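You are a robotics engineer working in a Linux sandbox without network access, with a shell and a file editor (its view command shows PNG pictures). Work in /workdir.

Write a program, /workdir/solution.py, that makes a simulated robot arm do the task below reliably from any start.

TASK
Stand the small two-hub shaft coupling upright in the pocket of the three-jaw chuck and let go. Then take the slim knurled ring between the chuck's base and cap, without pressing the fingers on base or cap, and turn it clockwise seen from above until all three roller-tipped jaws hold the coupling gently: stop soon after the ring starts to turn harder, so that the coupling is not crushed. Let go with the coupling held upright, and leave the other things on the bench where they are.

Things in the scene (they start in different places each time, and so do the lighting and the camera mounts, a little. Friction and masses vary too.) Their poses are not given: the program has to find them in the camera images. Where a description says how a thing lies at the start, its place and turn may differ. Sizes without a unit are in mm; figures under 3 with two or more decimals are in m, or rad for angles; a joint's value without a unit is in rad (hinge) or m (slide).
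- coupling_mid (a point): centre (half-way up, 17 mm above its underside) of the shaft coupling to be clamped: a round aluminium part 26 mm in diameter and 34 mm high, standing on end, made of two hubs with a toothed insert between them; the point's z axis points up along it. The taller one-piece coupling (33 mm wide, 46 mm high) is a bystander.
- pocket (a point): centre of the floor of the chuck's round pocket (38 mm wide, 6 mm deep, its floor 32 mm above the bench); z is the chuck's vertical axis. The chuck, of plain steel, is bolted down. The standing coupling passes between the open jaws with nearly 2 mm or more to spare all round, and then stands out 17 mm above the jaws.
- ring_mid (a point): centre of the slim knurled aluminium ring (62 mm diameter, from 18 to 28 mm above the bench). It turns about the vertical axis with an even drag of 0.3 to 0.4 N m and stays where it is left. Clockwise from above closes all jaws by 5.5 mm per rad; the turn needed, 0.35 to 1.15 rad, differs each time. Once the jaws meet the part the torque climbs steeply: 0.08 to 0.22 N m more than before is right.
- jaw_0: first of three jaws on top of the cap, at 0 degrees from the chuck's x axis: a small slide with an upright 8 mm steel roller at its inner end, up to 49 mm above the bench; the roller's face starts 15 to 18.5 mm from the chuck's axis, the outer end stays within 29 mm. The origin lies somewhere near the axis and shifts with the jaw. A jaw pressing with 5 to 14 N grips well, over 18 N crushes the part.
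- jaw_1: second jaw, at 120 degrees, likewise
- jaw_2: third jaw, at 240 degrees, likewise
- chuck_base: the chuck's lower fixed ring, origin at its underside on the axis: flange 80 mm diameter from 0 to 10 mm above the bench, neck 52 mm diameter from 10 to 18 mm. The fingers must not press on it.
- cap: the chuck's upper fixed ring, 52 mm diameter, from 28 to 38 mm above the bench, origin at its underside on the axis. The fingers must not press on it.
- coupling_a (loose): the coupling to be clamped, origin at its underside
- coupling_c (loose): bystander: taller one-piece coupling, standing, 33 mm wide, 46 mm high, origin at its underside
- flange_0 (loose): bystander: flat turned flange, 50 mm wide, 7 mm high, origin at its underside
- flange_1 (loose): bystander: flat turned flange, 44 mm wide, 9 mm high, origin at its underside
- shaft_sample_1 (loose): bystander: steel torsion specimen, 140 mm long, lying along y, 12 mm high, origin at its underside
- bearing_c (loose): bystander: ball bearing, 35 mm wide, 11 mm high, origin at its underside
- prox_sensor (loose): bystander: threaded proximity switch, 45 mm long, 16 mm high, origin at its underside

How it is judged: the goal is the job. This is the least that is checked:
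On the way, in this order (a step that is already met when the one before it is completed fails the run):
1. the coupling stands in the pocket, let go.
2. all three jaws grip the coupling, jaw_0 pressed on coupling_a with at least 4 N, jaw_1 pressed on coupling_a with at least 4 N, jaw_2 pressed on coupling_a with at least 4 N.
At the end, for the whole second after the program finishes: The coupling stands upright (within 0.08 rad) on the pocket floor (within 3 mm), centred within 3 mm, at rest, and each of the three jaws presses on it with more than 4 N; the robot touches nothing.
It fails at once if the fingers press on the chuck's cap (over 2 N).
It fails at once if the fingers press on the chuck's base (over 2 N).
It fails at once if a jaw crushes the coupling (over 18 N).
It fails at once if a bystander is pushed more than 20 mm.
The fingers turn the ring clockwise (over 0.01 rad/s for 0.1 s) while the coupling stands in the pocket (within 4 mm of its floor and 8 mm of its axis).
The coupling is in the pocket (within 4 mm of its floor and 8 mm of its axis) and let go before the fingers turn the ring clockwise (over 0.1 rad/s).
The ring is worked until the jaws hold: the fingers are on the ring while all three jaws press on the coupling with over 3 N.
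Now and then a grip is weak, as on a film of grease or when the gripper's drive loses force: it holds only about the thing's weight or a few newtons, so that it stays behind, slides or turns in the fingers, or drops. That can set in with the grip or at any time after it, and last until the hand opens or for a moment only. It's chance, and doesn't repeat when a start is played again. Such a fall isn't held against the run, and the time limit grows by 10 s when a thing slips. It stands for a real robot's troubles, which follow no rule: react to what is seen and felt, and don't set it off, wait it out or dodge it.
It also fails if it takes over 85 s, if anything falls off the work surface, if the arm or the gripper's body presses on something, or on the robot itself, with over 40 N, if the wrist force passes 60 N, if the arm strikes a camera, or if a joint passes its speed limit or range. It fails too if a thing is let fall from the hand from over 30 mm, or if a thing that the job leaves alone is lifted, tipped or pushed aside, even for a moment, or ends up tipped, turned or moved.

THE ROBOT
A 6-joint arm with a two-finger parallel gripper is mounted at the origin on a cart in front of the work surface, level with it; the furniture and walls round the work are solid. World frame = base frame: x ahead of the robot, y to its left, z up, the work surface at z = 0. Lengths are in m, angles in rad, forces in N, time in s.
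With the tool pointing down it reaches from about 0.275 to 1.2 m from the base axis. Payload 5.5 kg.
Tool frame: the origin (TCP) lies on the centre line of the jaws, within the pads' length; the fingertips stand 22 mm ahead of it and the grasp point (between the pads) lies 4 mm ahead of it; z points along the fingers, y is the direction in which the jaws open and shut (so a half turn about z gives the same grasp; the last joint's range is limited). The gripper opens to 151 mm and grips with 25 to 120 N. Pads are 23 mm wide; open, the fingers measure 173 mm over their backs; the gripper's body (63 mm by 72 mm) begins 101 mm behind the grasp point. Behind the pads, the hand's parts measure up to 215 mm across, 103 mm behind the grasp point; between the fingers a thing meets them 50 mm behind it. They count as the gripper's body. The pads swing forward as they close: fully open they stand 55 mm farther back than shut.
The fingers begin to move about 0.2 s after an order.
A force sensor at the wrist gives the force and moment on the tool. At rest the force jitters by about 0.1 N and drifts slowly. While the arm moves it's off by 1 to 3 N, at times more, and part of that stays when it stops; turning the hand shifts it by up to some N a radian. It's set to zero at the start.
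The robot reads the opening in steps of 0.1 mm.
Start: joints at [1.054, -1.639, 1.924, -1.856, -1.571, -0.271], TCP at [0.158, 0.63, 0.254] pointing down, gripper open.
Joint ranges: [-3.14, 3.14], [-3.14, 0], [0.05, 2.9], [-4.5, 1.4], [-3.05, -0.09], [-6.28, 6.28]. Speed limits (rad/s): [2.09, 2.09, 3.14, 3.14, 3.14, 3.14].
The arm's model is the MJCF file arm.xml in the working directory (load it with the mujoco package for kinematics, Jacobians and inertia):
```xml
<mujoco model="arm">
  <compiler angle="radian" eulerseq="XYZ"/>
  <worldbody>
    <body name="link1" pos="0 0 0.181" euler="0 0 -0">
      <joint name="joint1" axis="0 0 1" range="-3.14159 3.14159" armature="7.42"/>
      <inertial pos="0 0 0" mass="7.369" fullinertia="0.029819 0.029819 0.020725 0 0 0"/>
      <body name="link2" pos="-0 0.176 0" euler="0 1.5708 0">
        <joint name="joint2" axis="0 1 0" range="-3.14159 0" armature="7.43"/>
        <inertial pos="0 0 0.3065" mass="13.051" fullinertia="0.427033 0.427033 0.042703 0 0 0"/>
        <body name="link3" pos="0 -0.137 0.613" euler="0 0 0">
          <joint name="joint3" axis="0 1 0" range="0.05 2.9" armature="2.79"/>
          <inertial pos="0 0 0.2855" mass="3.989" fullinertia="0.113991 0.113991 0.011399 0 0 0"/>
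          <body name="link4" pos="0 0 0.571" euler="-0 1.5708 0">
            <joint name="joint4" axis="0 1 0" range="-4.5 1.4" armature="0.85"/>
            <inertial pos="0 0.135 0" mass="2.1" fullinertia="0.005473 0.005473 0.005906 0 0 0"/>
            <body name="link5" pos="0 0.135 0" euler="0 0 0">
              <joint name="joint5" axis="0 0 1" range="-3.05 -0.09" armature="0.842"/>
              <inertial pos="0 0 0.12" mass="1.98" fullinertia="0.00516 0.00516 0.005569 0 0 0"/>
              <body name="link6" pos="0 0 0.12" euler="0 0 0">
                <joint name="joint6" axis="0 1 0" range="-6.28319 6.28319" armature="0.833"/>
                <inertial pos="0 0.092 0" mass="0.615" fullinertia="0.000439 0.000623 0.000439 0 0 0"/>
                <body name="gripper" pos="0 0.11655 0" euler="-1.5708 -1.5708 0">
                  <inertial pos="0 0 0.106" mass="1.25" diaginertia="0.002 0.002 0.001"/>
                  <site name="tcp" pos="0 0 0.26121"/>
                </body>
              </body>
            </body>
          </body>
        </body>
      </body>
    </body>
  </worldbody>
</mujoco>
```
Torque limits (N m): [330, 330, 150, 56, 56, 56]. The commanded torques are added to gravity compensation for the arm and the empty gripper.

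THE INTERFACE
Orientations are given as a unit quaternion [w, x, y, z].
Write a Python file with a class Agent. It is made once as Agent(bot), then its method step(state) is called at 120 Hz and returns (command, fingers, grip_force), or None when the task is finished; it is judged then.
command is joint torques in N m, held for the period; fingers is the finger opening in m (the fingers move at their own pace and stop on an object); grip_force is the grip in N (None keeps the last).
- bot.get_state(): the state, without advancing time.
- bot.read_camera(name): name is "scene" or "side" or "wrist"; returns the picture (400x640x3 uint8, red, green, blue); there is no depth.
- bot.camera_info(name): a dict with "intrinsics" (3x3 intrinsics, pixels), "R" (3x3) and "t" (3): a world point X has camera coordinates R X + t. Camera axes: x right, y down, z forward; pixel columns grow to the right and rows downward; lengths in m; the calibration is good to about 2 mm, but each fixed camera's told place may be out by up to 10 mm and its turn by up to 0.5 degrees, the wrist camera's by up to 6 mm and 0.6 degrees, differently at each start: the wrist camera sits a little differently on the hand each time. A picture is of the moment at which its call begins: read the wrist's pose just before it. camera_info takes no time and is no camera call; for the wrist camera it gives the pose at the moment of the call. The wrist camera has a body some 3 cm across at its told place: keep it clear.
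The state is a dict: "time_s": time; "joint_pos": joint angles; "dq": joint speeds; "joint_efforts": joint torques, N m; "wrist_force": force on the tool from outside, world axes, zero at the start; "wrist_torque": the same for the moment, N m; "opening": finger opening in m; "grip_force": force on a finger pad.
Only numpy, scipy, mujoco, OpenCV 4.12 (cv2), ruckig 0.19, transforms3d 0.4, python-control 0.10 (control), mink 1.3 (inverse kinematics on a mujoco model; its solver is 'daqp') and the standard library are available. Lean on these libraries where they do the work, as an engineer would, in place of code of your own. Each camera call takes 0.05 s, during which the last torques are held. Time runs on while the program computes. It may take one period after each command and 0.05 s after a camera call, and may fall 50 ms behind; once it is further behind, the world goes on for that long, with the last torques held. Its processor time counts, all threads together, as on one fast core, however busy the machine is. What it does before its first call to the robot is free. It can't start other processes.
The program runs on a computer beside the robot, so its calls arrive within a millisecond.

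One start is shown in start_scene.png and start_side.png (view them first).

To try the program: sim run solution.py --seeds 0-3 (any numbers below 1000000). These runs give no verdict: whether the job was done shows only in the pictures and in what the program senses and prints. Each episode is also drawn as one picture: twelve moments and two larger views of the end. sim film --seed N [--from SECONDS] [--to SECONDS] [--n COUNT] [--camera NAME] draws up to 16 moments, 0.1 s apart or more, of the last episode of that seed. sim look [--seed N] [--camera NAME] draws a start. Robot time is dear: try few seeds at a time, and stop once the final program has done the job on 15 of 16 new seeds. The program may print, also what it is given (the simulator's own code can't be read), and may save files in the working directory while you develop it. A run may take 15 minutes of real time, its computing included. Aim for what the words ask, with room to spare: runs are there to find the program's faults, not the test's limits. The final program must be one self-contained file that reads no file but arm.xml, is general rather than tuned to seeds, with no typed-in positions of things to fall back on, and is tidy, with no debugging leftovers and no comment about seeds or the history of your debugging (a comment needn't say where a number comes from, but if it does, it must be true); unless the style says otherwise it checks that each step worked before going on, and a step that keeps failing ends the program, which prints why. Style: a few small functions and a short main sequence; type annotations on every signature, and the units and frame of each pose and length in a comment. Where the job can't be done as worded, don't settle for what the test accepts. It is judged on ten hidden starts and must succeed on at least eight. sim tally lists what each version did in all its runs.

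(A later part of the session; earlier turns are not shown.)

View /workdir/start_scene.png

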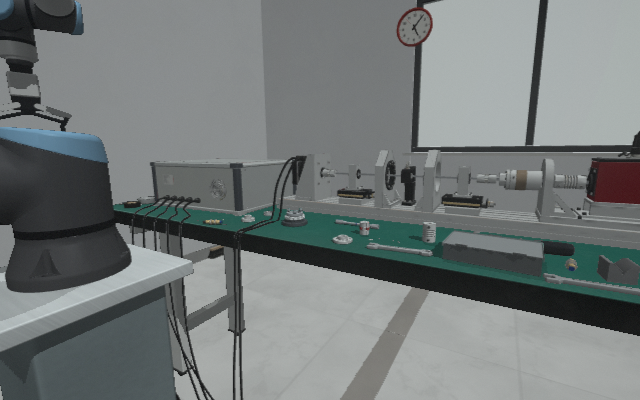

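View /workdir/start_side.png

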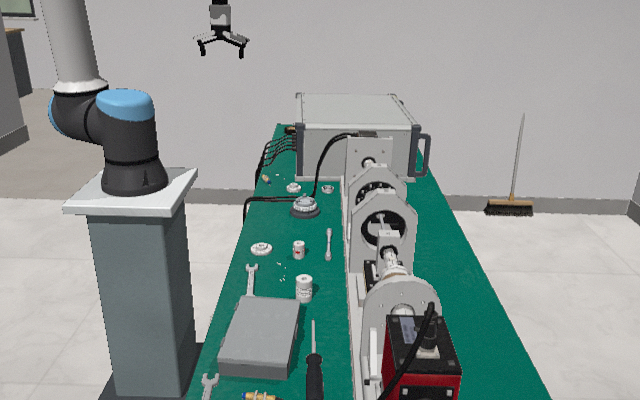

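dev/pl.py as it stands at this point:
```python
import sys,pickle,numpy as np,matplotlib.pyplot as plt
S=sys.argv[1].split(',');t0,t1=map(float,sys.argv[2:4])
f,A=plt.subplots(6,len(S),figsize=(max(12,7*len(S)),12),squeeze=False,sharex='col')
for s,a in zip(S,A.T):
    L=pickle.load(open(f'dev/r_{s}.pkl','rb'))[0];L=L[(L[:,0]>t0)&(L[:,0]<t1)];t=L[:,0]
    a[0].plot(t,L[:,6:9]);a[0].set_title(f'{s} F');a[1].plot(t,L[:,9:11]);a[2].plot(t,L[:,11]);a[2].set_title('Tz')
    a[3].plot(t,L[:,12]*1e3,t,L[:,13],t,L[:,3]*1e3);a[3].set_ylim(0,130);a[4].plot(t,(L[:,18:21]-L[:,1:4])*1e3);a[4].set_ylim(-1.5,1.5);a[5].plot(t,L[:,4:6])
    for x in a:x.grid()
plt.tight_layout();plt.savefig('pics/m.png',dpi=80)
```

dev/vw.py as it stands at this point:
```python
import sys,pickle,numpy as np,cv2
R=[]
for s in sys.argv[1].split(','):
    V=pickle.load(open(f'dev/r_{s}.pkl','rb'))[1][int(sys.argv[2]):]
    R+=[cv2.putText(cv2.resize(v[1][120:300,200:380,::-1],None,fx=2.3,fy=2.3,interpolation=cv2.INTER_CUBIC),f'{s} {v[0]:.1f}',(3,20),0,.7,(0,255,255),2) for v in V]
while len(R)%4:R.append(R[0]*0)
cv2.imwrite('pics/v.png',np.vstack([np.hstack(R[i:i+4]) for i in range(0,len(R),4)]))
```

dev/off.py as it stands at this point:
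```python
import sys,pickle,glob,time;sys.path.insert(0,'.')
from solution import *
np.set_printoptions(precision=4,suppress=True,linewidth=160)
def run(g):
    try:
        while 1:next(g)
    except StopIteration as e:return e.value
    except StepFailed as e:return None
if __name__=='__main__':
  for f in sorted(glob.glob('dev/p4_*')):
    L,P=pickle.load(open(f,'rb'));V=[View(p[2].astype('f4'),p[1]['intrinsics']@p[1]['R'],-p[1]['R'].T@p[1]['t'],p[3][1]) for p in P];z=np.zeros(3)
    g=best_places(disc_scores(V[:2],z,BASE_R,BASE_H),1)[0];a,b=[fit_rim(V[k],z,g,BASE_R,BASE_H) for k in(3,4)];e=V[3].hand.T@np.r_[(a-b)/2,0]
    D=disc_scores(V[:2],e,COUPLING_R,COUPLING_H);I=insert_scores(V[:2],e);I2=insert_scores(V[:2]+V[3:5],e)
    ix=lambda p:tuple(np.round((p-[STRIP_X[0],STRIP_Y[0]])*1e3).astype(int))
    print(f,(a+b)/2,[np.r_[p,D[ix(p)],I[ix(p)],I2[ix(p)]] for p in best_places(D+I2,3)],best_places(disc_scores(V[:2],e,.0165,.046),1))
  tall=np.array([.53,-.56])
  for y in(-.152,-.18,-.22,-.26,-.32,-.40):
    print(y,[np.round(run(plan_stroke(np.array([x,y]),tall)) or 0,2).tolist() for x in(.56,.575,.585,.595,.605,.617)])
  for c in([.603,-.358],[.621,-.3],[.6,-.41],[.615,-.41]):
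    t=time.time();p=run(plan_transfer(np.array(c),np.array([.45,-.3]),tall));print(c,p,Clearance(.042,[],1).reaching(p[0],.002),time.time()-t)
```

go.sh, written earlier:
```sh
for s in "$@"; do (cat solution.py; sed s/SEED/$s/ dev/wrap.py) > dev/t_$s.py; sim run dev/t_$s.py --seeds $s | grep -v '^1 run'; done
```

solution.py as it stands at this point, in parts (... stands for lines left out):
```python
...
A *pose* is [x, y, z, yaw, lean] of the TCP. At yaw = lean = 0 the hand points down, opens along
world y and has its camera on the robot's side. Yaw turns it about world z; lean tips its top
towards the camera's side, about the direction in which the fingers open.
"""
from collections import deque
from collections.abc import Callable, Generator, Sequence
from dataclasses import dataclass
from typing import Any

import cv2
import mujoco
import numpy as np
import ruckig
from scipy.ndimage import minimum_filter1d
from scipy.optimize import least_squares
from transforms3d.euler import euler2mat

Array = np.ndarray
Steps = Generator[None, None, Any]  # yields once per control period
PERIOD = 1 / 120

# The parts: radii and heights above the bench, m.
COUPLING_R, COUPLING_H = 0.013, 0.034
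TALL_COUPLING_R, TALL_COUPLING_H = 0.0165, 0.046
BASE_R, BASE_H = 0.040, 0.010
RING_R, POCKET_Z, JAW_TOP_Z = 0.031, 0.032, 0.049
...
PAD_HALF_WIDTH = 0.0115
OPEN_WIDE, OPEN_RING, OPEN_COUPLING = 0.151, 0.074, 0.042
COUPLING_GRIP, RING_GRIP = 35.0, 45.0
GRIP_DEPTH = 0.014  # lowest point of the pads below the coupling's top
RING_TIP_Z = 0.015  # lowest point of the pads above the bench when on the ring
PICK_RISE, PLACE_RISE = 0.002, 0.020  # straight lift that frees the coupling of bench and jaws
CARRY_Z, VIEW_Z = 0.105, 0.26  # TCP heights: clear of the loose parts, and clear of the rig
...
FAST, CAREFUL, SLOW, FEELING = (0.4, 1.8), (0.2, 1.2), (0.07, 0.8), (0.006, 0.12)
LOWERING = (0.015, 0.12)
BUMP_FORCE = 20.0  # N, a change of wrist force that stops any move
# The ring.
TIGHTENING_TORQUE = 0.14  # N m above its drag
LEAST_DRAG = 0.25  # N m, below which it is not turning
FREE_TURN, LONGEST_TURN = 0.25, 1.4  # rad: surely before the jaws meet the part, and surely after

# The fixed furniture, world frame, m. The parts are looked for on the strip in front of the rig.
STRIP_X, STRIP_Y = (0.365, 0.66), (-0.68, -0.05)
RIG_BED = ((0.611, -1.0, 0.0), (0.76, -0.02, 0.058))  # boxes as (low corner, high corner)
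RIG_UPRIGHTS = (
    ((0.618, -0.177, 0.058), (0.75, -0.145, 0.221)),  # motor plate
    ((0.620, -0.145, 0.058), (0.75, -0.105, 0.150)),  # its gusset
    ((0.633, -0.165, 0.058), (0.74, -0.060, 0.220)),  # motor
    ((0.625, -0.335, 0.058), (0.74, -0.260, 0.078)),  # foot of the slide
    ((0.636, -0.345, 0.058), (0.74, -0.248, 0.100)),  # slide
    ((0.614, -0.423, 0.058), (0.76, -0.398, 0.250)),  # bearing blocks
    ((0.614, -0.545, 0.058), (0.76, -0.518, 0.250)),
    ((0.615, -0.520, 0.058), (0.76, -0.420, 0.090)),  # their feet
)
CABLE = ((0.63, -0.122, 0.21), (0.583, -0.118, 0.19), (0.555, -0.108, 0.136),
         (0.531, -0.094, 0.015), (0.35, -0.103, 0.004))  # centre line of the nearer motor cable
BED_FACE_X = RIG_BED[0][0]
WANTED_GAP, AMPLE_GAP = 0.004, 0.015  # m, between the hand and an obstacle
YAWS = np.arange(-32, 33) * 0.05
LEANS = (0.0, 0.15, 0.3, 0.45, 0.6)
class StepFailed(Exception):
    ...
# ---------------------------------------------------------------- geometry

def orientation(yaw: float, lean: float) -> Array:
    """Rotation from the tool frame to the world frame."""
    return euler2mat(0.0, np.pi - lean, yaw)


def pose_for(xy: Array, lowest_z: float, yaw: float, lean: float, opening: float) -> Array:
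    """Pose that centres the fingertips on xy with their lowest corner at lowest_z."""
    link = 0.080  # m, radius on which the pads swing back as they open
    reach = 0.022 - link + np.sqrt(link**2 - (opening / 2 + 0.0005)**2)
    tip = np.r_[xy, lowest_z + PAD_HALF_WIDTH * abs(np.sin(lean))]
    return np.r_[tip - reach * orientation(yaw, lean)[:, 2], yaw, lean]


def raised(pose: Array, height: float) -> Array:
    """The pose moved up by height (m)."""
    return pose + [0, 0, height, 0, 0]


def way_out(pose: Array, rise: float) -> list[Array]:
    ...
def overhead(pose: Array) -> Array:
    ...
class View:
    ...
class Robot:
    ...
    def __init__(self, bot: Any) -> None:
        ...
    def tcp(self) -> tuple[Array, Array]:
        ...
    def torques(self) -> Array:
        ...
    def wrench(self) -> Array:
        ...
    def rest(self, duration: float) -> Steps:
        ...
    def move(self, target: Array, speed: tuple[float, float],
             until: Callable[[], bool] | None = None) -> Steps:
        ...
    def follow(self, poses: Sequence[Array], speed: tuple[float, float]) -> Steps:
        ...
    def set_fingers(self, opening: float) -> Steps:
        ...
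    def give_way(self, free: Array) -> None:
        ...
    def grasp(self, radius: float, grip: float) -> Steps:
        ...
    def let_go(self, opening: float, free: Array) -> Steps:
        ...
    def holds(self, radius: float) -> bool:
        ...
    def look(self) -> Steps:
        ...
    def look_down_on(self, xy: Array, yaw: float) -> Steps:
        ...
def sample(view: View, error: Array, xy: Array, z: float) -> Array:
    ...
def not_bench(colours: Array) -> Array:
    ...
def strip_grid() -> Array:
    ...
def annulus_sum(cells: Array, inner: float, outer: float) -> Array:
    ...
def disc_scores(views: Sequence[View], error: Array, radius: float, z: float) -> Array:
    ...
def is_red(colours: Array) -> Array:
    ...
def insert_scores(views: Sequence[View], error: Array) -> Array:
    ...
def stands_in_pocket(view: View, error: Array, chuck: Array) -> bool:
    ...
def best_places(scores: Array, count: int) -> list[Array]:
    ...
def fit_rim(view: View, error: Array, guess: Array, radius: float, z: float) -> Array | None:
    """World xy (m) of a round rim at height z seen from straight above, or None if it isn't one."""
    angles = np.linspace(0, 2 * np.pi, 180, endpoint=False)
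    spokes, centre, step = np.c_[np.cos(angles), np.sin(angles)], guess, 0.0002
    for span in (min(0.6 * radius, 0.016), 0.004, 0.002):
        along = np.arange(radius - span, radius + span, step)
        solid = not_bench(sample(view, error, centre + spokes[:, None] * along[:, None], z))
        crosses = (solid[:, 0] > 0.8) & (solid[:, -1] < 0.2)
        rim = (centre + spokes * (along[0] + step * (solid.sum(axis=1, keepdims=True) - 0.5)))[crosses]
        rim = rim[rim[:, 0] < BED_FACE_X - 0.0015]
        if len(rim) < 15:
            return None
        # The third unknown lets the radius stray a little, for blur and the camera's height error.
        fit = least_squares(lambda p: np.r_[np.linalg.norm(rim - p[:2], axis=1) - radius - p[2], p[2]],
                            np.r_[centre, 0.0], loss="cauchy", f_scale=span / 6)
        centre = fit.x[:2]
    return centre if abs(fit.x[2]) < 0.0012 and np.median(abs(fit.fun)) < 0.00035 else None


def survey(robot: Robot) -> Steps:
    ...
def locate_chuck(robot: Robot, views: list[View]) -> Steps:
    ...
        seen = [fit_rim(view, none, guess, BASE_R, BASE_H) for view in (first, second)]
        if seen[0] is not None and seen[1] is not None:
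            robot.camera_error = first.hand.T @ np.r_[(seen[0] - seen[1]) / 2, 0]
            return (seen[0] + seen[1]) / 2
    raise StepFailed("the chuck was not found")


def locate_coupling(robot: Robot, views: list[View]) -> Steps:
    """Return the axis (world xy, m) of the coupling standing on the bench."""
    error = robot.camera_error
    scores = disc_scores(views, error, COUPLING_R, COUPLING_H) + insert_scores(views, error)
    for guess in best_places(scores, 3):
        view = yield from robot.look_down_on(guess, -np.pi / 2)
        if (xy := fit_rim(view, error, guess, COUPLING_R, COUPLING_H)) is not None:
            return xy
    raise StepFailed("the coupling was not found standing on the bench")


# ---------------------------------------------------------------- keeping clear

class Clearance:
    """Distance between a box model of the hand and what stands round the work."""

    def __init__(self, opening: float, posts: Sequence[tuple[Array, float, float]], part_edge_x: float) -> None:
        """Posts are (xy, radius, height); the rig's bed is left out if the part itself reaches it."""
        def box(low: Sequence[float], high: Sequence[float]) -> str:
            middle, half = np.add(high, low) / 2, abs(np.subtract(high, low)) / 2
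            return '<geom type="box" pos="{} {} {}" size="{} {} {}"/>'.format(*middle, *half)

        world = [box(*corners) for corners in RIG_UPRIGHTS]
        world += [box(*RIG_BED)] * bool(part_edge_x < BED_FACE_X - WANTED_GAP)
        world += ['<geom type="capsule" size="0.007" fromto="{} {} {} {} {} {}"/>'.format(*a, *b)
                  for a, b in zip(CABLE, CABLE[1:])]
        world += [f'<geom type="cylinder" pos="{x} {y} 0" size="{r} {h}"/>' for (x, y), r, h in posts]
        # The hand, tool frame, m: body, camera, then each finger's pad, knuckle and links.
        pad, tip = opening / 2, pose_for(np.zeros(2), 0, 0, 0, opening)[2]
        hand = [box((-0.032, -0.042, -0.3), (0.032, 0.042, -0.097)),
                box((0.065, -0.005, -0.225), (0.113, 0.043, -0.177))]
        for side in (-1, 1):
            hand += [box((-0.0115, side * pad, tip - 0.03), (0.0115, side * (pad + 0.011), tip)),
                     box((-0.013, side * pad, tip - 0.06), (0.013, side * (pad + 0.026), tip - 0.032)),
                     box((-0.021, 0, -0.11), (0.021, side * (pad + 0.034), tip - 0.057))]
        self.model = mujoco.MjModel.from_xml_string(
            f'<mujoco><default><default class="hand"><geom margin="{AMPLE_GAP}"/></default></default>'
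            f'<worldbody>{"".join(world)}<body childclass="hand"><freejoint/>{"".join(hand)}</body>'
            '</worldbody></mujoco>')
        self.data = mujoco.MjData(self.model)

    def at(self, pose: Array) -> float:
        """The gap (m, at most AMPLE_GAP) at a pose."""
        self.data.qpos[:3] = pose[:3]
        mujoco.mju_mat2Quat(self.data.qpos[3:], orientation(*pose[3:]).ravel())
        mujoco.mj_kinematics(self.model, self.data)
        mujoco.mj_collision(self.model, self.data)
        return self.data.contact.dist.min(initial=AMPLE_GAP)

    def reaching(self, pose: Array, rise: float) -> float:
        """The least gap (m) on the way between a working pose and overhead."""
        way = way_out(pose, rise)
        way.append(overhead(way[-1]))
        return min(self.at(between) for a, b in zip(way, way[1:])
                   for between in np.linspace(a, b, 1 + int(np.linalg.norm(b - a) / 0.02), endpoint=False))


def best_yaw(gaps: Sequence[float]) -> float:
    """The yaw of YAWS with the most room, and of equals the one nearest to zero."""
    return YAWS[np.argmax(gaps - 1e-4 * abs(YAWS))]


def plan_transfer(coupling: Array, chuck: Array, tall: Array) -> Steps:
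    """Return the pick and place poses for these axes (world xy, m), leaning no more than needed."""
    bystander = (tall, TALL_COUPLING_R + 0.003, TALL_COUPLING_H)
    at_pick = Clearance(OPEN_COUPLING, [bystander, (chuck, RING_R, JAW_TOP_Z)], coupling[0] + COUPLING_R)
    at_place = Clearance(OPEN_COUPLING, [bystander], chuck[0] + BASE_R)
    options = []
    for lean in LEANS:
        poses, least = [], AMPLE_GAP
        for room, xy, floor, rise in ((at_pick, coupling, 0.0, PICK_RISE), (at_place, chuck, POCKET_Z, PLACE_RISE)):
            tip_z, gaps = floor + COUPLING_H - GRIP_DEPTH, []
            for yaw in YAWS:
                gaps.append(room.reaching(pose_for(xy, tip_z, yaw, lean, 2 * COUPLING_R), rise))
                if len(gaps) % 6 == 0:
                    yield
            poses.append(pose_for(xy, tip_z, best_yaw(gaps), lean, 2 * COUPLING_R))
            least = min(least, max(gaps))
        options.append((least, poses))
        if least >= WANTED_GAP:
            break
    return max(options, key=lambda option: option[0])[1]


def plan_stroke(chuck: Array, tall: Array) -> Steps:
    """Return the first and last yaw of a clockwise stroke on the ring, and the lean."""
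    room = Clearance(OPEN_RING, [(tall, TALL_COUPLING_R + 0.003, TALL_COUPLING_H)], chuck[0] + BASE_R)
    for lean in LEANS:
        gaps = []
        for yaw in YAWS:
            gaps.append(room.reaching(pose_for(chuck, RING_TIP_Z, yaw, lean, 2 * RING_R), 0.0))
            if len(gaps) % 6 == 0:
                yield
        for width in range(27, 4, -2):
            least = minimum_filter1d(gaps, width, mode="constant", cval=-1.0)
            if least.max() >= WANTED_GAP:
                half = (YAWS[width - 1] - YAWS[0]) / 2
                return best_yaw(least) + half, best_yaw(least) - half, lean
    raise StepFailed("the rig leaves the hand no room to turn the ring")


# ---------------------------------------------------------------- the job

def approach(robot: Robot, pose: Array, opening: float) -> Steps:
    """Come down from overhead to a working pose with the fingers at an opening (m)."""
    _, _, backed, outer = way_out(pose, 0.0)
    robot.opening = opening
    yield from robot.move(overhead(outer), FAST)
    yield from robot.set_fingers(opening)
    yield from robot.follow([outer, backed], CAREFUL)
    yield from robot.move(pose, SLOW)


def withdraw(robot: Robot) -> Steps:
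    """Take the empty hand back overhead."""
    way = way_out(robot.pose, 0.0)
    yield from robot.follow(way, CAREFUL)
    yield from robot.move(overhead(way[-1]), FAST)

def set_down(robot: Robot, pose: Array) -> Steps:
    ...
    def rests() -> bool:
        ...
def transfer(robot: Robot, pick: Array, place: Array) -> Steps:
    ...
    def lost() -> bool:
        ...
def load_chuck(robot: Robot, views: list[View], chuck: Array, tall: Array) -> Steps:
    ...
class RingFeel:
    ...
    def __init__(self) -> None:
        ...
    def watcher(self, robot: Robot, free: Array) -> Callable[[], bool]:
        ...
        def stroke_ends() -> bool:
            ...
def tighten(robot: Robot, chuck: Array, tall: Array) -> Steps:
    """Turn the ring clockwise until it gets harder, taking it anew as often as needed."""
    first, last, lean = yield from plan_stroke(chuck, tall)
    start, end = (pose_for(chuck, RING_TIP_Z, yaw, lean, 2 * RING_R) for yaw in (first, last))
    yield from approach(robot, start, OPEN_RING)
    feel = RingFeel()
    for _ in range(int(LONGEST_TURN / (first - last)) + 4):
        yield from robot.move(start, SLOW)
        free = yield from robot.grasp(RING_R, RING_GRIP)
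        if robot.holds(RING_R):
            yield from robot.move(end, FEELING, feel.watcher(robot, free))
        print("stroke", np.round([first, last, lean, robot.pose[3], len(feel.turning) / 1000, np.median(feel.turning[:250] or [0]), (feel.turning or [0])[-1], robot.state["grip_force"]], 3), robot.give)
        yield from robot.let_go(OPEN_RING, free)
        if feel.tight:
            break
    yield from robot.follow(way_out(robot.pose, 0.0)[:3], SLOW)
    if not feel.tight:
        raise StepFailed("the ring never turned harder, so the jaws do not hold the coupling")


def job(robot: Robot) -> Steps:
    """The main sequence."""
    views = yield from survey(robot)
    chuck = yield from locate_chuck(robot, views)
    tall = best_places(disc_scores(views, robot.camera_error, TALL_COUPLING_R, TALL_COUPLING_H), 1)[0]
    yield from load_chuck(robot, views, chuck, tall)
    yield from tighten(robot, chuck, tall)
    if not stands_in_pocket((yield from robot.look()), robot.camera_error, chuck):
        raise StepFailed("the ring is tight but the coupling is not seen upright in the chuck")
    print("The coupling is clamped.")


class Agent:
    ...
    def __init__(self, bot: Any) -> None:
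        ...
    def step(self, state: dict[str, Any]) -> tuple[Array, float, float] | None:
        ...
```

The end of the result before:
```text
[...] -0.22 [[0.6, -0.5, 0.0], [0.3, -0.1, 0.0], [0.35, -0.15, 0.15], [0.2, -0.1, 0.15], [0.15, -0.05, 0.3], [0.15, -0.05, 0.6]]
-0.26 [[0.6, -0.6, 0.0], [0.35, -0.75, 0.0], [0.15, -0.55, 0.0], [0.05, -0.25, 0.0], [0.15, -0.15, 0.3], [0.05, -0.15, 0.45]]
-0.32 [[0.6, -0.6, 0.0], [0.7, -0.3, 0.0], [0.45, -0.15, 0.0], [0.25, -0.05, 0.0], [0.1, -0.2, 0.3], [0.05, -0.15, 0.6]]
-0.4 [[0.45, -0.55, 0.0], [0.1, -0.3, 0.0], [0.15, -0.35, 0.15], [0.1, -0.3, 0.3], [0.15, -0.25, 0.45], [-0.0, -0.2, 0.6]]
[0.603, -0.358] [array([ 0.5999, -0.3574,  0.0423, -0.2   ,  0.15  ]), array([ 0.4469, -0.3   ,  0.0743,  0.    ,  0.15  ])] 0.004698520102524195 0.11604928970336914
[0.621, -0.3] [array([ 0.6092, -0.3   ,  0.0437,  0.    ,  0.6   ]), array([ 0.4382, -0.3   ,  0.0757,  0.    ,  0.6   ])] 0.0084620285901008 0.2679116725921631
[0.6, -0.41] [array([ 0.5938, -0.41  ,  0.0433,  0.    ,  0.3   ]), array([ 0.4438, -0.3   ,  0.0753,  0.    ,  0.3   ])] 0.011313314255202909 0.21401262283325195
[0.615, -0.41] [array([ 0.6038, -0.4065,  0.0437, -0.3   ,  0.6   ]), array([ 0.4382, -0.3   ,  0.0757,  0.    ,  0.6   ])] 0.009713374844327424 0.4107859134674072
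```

```bash
cd /workdir; bash dev/go.sh 19 37 30 5 28; python dev/pl.py 19,5 12 90; python dev/vw.py 19,37,30,5,28 5
```

View /workdir/pics/m.png

```text
seed 19: ran (47.07 s, 0.2 s of it while the program computed)
  peaks (forces smoothed over 0.04 s; joint_speed as a share of its limit): {'wrist_N': 7.42, 'joint_speed': 0.54}
  printed:
    [ 0.5944 -0.2205] [ 0.5513 -0.3976] [ 0.482 -0.541] [ 0.5513 -0.3976  0.0409  0.      0.    ] [ 0.5944 -0.2205  0.0729  1.55    0.    ]
    seat 20.1 0.008125000000000007 0.022147999999999998 39.11569565534592
    pocket 126 [0.0105 0.0112 0.0119]
    stroke [ 0.2   -0.1    0.15  -0.1    0.327  0.363  0.349 48.015] [-0.0001  0.0001  0.0007]
    stroke [ 0.2   -0.1    0.15  -0.1    0.653  0.363  0.348 48.017] [-0.0001  0.0001  0.0007]
    stroke [ 0.2   -0.1    0.15  -0.036  0.892  0.363  0.505 47.973] [-0.0001  0.0001  0.0007]
    pocket 186 [0.0111 0.012  0.0126]
    The coupling is clamped.
seed 19 drawn, picture: /workdir/pics/film_16_19.png
seed 37: ran (39.65 s, 0.19 s of it while the program computed)
  peaks (forces smoothed over 0.04 s; joint_speed as a share of its limit): {'wrist_N': 7.02, 'joint_speed': 0.59}
  printed:
    [ 0.4614 -0.3358] [ 0.6032 -0.359 ] [ 0.512 -0.526] [ 0.6002 -0.3584  0.0423 -0.2     0.15  ] [ 0.4583 -0.3358  0.0743  0.      0.15  ]
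    seat 20.5583 -4.999999999999449e-05 0.023052 35.49210738390684
    pocket 174 [0.0107 0.0117 0.013 ]
    stroke [ 0.65  -0.65   0.    -0.275  0.927  0.381  0.523 48.065] [-0.      0.      0.0007]
    pocket 103 [0.0118 0.0125 0.0131]
    The coupling is clamped.
seed 37 drawn, picture: /workdir/pics/film_17_37.png
seed 30: ran (12.17 s, 0.21 s of it while the program computed)
  peaks (forces smoothed over 0.04 s; joint_speed as a share of its limit): {'wrist_N': 2.98, 'joint_speed': 0.53}
  printed:
    Stopped: the coupling was not found standing on the bench.
seed 30 drawn, picture: /workdir/pics/film_18_30.png
seed 5: ran (46.56 s, 0.23 s of it while the program computed)
  peaks (forces smoothed over 0.04 s; joint_speed as a share of its limit): {'wrist_N': 6.17, 'joint_speed': 0.53}
  printed:
    [ 0.5818 -0.2471] [ 0.5073 -0.3382] [ 0.553 -0.509] [ 0.5073 -0.3382  0.0409  0.      0.    ] [ 0.5818 -0.2471  0.0729  0.      0.    ]
    seat 19.8833 0.0 0.023164999999999998 35.49603559076786
    pocket 160 [0.0122 0.0131 0.0139]
    stroke [ 0.25  -0.15   0.    -0.15   0.425  0.383  0.39  47.949] [ 0.     -0.      0.0007]
    stroke [ 0.25  -0.15   0.    -0.15   0.851  0.383  0.449 47.959] [ 0.     -0.      0.0007]
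    stroke [ 0.25  -0.15   0.     0.192  0.911  0.383  0.524 47.872] [-0.      0.      0.0006]
    pocket 120 [0.0127 0.0134 0.014 ]
    The coupling is clamped.
seed 5 drawn, picture: /workdir/pics/film_19_5.png
seed 28: stopped at 20.22 s: the arm or the gripper's body pressed on something with over 40 N (gripper body on cable_motor_0_c3) (20.22 s, 0.18 s of it while the program computed)
  peaks (forces smoothed over 0.04 s; joint_speed as a share of its limit): {'wrist_N': 44.3, 'joint_speed': 0.77}
  printed:
    [ 0.6176 -0.1525] [ 0.5802 -0.3343] [ 0.559 -0.513] [ 0.5684 -0.3343  0.0437  0.      0.6   ] [ 0.606  -0.1549  0.0757  0.2     0.6   ]
    seat 19.3917 0.01990464409722223 0.021809 41.8530710041523
seed 28 drawn, picture: /workdir/pics/film_20_28.png
Traceback (most recent call last):
  File "/workdir/dev/vw.py", line 4, in <module>
    V=pickle.load(open(f'dev/r_{s}.pkl','rb'))[1][int(sys.argv[2]):]
                  ~~~~^^^^^^^^^^^^^^^^^^^^^^^
FileNotFoundError: [Errno 2] No such file or directory: 'dev/r_28.pkl'
```

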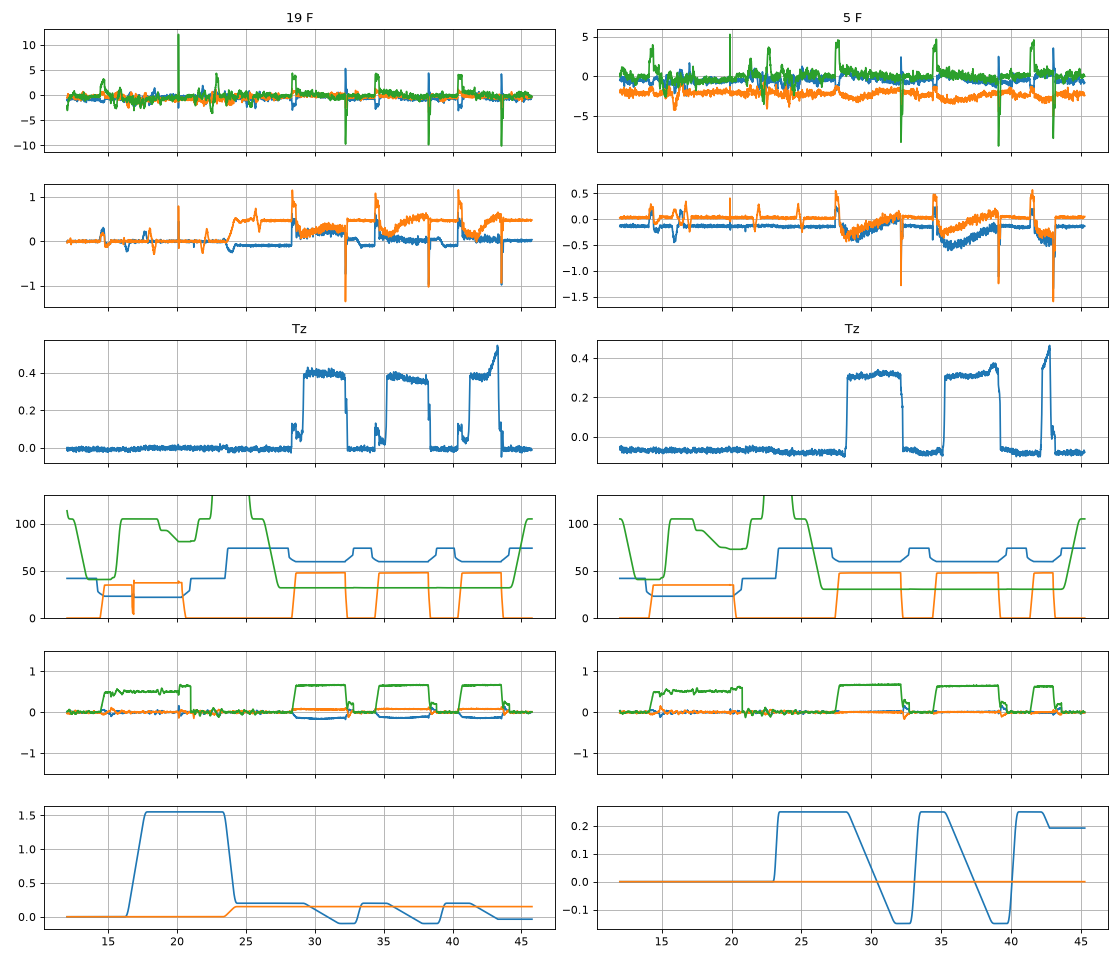

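```bash
cd /workdir; (cat solution.py; cat <<'E'
def job(r):
    def probe(p,q,o,name):
        p,q=np.array(p,float),np.array(q,float)
        yield from r.set_fingers(o)
        yield from r.follow([overhead(p)],FAST);yield from r.move(p,CAREFUL)
        yield from r.rest(.2);f=yield from r.rest(.2)
        hit=yield from r.move(q,(.012,.1),lambda:np.linalg.norm((r.wrench()-f)[:3])>2.5)
        print(name,hit,r.pose,r.wrench()-f,'model gap',Clearance(o,[],1).at(r.pose))
        yield from r.move(p,SLOW);yield from r.move(overhead(p),CAREFUL)
    yield from probe([.57,-.185,.075,0,0],[.617,-.185,.075,0,0],.002,'plate')
    yield from probe([.565,-.43,.075,0,0],[.617,-.43,.075,0,0],.026,'block')
    yield from probe([.555,-.20,.04,0,0],[.555,-.13,.04,0,0],.042,'cable')
E
sed s/SEED/p/ dev/wrap.py) > dev/p5.py; sim run dev/p5.py --seeds 0
cat > dev/a.py <<'E'
import sys;sys.path.insert(0,'dev')
from off import *
L,V,e=pickle.load(open('dev/r_30.pkl','rb'))
cv2.imwrite('pics/m.png',np.hstack([cv2.resize(sample(View(v[1].astype('f4'),*v[2:5]),e,np.array([.61,-.295])+np.dstack(np.mgrid[-.03:.03:.0001,-.03:.03:.0001]),.034)[...,::-1],None,fx=.8,fy=.8) for v in (V[0],V[3],V[5])]))
print(e)
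E
python dev/a.py
```

View /workdir/pics/m.png

```text
seed 0: ran (33.4 s)
  peaks (forces smoothed over 0.04 s; joint_speed as a share of its limit): {'wrist_N': 2.95, 'joint_speed': 0.45}
  printed:
    plate False [ 0.617 -0.185  0.075  0.     0.   ] [-0.1052  0.0466 -0.3646  0.0142  0.0176  0.0073] model gap -0.03100000000000018
    block False [ 0.617 -0.43   0.075  0.     0.   ] [ 0.1299  0.1769 -0.1022  0.0173 -0.0001  0.0066] model gap -0.03499999999999997
    cable True [ 0.555  -0.1563  0.04    0.      0.    ] [-0.158  -2.8249 -0.8618 -1.0144  0.0445 -0.0441] model gap -0.01369999999999999
seed 0 drawn, picture: /workdir/pics/film_21_0.png
1 run
[ 0.0008 -0.001   0.    ]
[ WARN:0@0.809] global loadsave.cpp:1063 imwrite_ Unsupported depth image for selected encoder is fallbacked to CV_8U.
```

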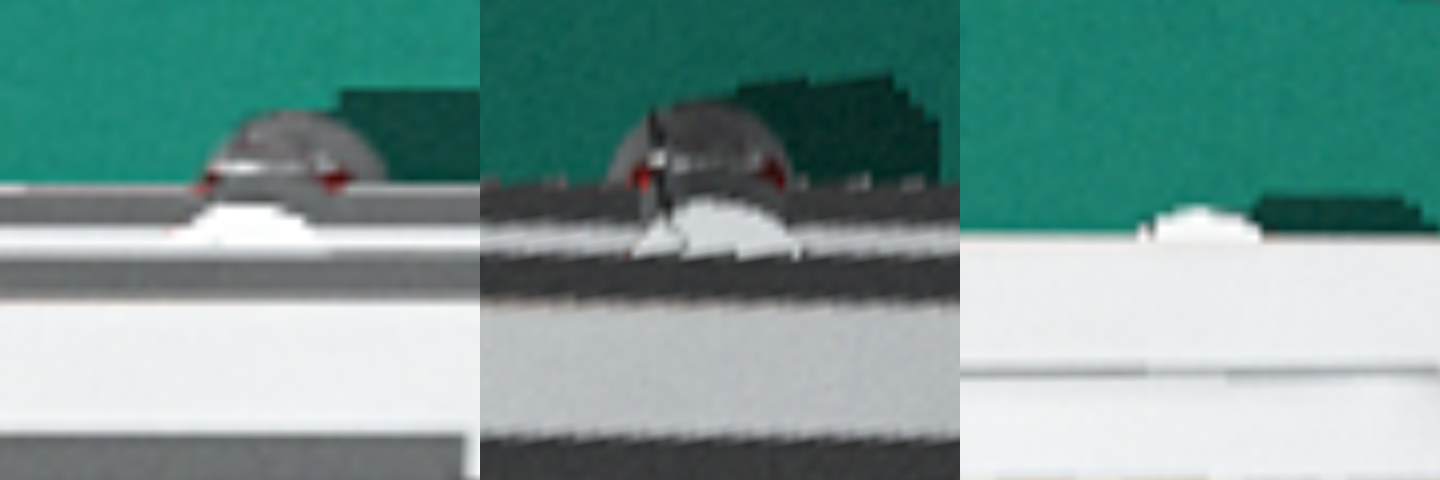

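```bash
cd /workdir; python - <<'E'
s=open('solution.py').read()
def between(a,b,new):
    global s
    i=s.index(a);j=s.index(b,i);s=s[:i]+new+s[j:]
s=s.replace("""    ((0.633, -0.165, 0.058), (0.74, -0.060, 0.220)),  # motor
""","""    ((0.633, -0.155, 0.095), (0.74, -0.060, 0.220)),  # motor
    ((0.665, -0.400, 0.100), (0.71, -0.177, 0.190)),  # shaft line
""")
between('class Clearance','# ---------------------------------------------------------------- the job','''class Clearance:
    """Distance between a box model of the hand and what stands round the work."""

    def __init__(self, opening: float, boxes: Sequence[Box], posts: Sequence[Post]) -> None:
        def box(low: Sequence[float], high: Sequence[float]) -> str:
            middle, half = np.add(high, low) / 2, abs(np.subtract(high, low)) / 2
            return '<geom type="box" pos="{} {} {}" size="{} {} {}"/>'.format(*middle, *half)

        world = [box(*corners) for corners in boxes]
        world += ['<geom type="capsule" size="0.008" fromto="{} {} {} {} {} {}"/>'.format(*a, *b)
                  for a, b in zip(CABLE, CABLE[1:])]
        world += [f'<geom type="cylinder" pos="{x} {y} 0" size="{r} {h}"/>' for (x, y), r, h in posts]
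        # The hand, tool frame, m: body, camera, then each finger's pad, knuckle and link.
        pad, tip = opening / 2, reach(opening)
        hand = [box((-0.032, -0.04, -0.3), (0.032, 0.04, -0.097)),
                box((0.065, -0.005, -0.225), (0.113, 0.043, -0.177))]
        for side in (-1, 1):
            hand += [box((-0.0115, side * pad, tip - 0.032), (0.0115, side * (pad + 0.011), tip)),
                     box((-0.013, side * pad, tip - 0.06), (0.013, side * (pad + 0.026), tip - 0.032)),
                     f'<geom type="box" size="0.021 0.012" '
                     f'fromto="0 {side * 0.024} -0.125 0 {side * (pad + 0.024)} {tip - 0.057}"/>']
        self.model = mujoco.MjModel.from_xml_string(
            f'<mujoco><default><default class="hand"><geom margin="{AMPLE_GAP}"/></default></default>'
            f'<worldbody>{"".join(world)}<body childclass="hand"><freejoint/>{"".join(hand)}</body>'
            '</worldbody></mujoco>')
        self.data = mujoco.MjData(self.model)

    def at(self, pose: Array) -> float:
        """The gap (m, at most AMPLE_GAP) at a pose."""
        self.data.qpos[:3] = pose[:3]
        mujoco.mju_mat2Quat(self.data.qpos[3:], orientation(*pose[3:]).ravel())
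        mujoco.mj_kinematics(self.model, self.data)
        mujoco.mj_collision(self.model, self.data)
        return self.data.contact.dist.min(initial=AMPLE_GAP)

    def gaps(self, poses: Sequence[Array], rise: float) -> Steps:
        """Return for each working pose the least gap (m) on its way out and up."""
        gaps = []
        for pose in poses:
            way = way_out(pose, rise)
            way.append(overhead(way[-1]))
            gaps.append(min(self.at(between) for a, b in zip(way, way[1:]) for between in
                            np.linspace(a, b, 1 + int(np.linalg.norm(b - a) / 0.02), endpoint=False)))
            if len(gaps) % 8 == 0:
                yield
        return np.array(gaps)


def rig_models(xy: Array, radius: float) -> list[list[Box]]:
    """The sets of rig boxes to keep clear of round a part (world xy and radius, m), strictest first.

    A part can start sunk into the rig's bed, which then cannot be what stops the fingers. If even
    so there is no way to it, the uprights right over it are left to the force guard as well.
    """
    def apart(box: Box) -> bool:
        return np.linalg.norm(xy - np.clip(xy, box[0][:2], box[1][:2])) > radius + WANTED_GAP

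    bed = [RIG_BED] if apart(RIG_BED) else []
    return [bed + list(RIG_UPRIGHTS), bed + list(filter(apart, RIG_UPRIGHTS))]


def best_yaw(gaps: Array) -> float:
    """Of the YAWS with enough room (gaps in m), a roomy one near zero."""
    return YAWS[np.argmax(np.where(gaps >= WANTED_GAP, gaps - 0.005 * abs(YAWS), -np.inf))]


def plan_transfer(coupling: Array, chuck: Array, tall: Post) -> Steps:
    """Return the pick and place poses for these axes (world xy, m), leaning no more than needed."""
    sites = ((coupling, 0.0, PICK_RISE), (chuck, POCKET_Z, PLACE_RISE))
    for at_pick, at_place in zip(rig_models(coupling, COUPLING_R), rig_models(chuck, BASE_R)):
        rooms = (Clearance(OPEN_COUPLING, at_pick, [tall, (chuck, RING_R, JAW_TOP_Z)]),
                 Clearance(OPEN_COUPLING, at_place, [tall]))
        for lean in LEANS:
            chosen = []
            for room, (xy, floor, rise) in zip(rooms, sites):
                pose = partial(pose_for, xy, floor + COUPLING_H - GRIP_DEPTH, 2 * COUPLING_R, lean)
                gaps = yield from room.gaps([pose(yaw) for yaw in YAWS], rise)
                if gaps.max() >= WANTED_GAP:
                    chosen.append(pose(best_yaw(gaps)))
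            if len(chosen) == 2:
                return chosen
    raise StepFailed("there is no room for the hand to move the coupling into the chuck")


def plan_stroke(chuck: Array, tall: Post) -> Steps:
    """Return the first and last pose of a long clockwise stroke about the axis (world xy, m)."""
    for boxes in rig_models(chuck, BASE_R):
        room = Clearance(OPEN_RING, boxes, [tall])
        for lean in LEANS:
            pose = partial(pose_for, chuck, RING_TIP_Z, 2 * RING_R, lean)
            gaps = yield from room.gaps([pose(yaw) for yaw in YAWS], 0.0)
            for width in range(27, 4, -2):
                least = minimum_filter1d(gaps, width, mode="constant", cval=-1.0)
                if least.max() >= WANTED_GAP:
                    middle, half = best_yaw(least), (YAWS[width - 1] - YAWS[0]) / 2
                    return pose(middle + half), pose(middle - half)
    raise StepFailed("there is no room for the hand to turn the ring")


''')
between('def pose_for','def raised','''def reach(opening: float) -> float:
    """How far (m) the fingertips stand ahead of the TCP at an opening (m)."""
    link = 0.080  # m, radius on which the pads swing back as they open
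    return 0.022 - link + np.sqrt(link**2 - (opening / 2 + 0.0005)**2)


def pose_for(xy: Array, lowest_z: float, opening: float, lean: float, yaw: float) -> Array:
    """Pose that centres the fingertips on xy with their lowest corner at lowest_z (world, m)."""
    tip = np.r_[xy, lowest_z + PAD_HALF_WIDTH * abs(np.sin(lean))]
    return np.r_[tip - reach(opening) * orientation(yaw, lean)[:, 2], yaw, lean]


''')
s=s.replace("from typing","from functools import partial\nfrom typing")
s=s.replace("Steps = Gen","Box = tuple[Sequence[float], Sequence[float]]  # low and high corner, world frame, m\nPost = tuple[Array, float, float]  # a standing cylinder's world xy, radius and height, m\nSteps = Gen").replace("  # boxes as (low corner, high corner)","")
s=s.replace("tall: Array","tall: Post")
between("    first, last, lean = yield from plan_stroke","    yield from approach(robot, start","    start, end = yield from plan_stroke(chuck, tall)\n")
s=s.replace("(first - last)","(start[3] - end[3])").replace("[first, last, lean,","[start[3], end[3], end[4],")
s=s.replace("    tall = best_places(disc_scores(views, robot.camera_error, TALL_COUPLING_R, TALL_COUPLING_H), 1)[0]\n","    tall = locate_tall_coupling(views, robot.camera_error)\n")
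s=s.replace("def locate_coupling(",'''def locate_tall_coupling(views: list[View], error: Array) -> Post:
    """The only bystander that stands higher than the fingertips go."""
    xy = best_places(disc_scores(views, error, TALL_COUPLING_R, TALL_COUPLING_H), 1)[0]
    return xy, TALL_COUPLING_R + 0.003, TALL_COUPLING_H


def locate_coupling(''')
s=s.replace("rim - p[:2], axis=1) - radius - p[2], p[2]]","rim - p[:2], axis=1) - radius - p[2], 2 * p[2]]")
open('solution.py','w').write(s)
E
cat > dev/a.py <<'E'
import sys;sys.path.insert(0,'dev')
from off import *
import solution
ls=solution.least_squares
def f(*a,**k):
    o=ls(*a,**k);print(o.x,len(o.fun),np.median(abs(o.fun)));return o
solution.least_squares=f
L,V,e=pickle.load(open('dev/r_30.pkl','rb'))
print(fit_rim(View(V[4][1].astype('f4'),*V[4][2:5]),e,np.array([.614,-.295]),.013,.034),[v[3] for v in V])
tall=(np.array([.53,-.56]),.02,.046)
for y in(-.152,-.18,-.22,-.26,-.32,-.40):
    print(y,[(lambda r:r and np.round([r[0][3],*r[1][3:]],2).tolist())(run(plan_stroke(np.array([x,y]),tall))) for x in(.53,.56,.575,.585,.595,.605,.6177)])
    print('   ',[(lambda r:r and np.round(r[1][3:],2).tolist())(run(plan_transfer(np.array([.5,-.45]),np.array([x,y]),tall))) for x in(.53,.56,.575,.585,.595,.605,.6177)])
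print(Clearance(.042,[],[]).at(np.array([.555,-.1563,.04,0,0])),Clearance(.045,RIG_UPRIGHTS,[]).at(np.array([.622,-.29,.0554,0,0])),Clearance(.023,[],[]).at(np.array([.606,-.1549,.0957,.2,.6])))
E
python dev/a.py
```

```text
[ 0.6254 -0.295   0.0062] 77 0.0002495600827431832
None [array([ 0.445 , -0.2075,  0.4608]), array([ 0.445 , -0.5226,  0.4609]), array([ 0.43  , -0.326 ,  0.4608]), array([ 0.43  , -0.326 ,  0.4608]), array([ 0.6141, -0.298 ,  0.4608]), array([ 0.615 , -0.272 ,  0.4609]), array([ 0.598 , -0.318 ,  0.4609])]
-0.152 [[1.15, 0.95, 0.0], [0.85, 0.55, 0.45], [1.0, 0.8, 0.45], [0.95, 0.75, 0.6], [1.15, 0.85, 0.45], None, None]
    [[0.65, 0.0], [0.8, 0.15], [0.8, 0.45], [0.7, 0.45], [1.35, 0.15], [1.0, 0.45], [0.9, 0.6]]
-0.18 [[1.15, 0.35, 0.0], [0.7, 0.5, 0.15], [0.8, 0.4, 0.45], [0.7, 0.5, 0.45], [0.65, 0.45, 0.6], None, None]
    [[0.35, 0.0], [0.75, 0.0], [0.8, 0.15], [0.75, 0.15], [0.7, 0.15], [0.7, 0.3], [0.65, 0.3]]
-0.22 [[0.65, -0.65, 0.0], [0.45, -0.35, 0.0], [0.3, -0.1, 0.0], [0.4, -0.2, 0.15], [0.15, -0.05, 0.15], [0.15, -0.05, 0.3], [0.15, -0.05, 0.6]]
    [[0.0, 0.0], [0.0, 0.0], [0.1, 0.0], [0.35, 0.0], [0.45, 0.0], [0.3, 0.15], [0.05, 0.45]]
-0.26 [[0.65, -0.65, 0.0], [0.45, -0.55, 0.0], [0.3, -0.8, 0.0], [0.15, -0.55, 0.0], [0.2, -0.1, 0.15], [0.2, -0.1, 0.3], [0.15, -0.15, 0.6]]
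    [[0.0, 0.0], [0.0, 0.0], [0.0, 0.0], [0.0, 0.0], [0.0, 0.0], [-0.3, 0.0], [-0.3, 0.6]]
-0.32 [[0.65, -0.65, 0.0], [0.25, -0.45, 0.0], [0.15, -0.35, 0.0], [-0.0, -0.2, 0.0], [-0.0, -0.2, 0.15], [-0.0, -0.2, 0.3], [0.15, -0.15, 0.6]]
    [[0.0, 0.0], [0.0, 0.0], [0.0, 0.0], [0.0, 0.0], [0.2, 0.0], [0.05, 0.0], [0.0, 0.0]]
-0.4 [[0.65, -0.65, 0.0], [0.4, -0.5, 0.0], [0.1, -0.3, 0.0], [0.15, -0.35, 0.15], [0.2, -0.3, 0.3], [0.15, -0.25, 0.45], [0.7, 0.3, 0.0]]
    [[0.0, 0.0], [0.0, 0.0], [0.0, 0.0], [0.0, 0.15], [0.0, 0.15], [-0.55, 0.3], [0.2, 0.0]]
-0.012177934324475479 -0.0092224510179621 -0.008000000000000028
```

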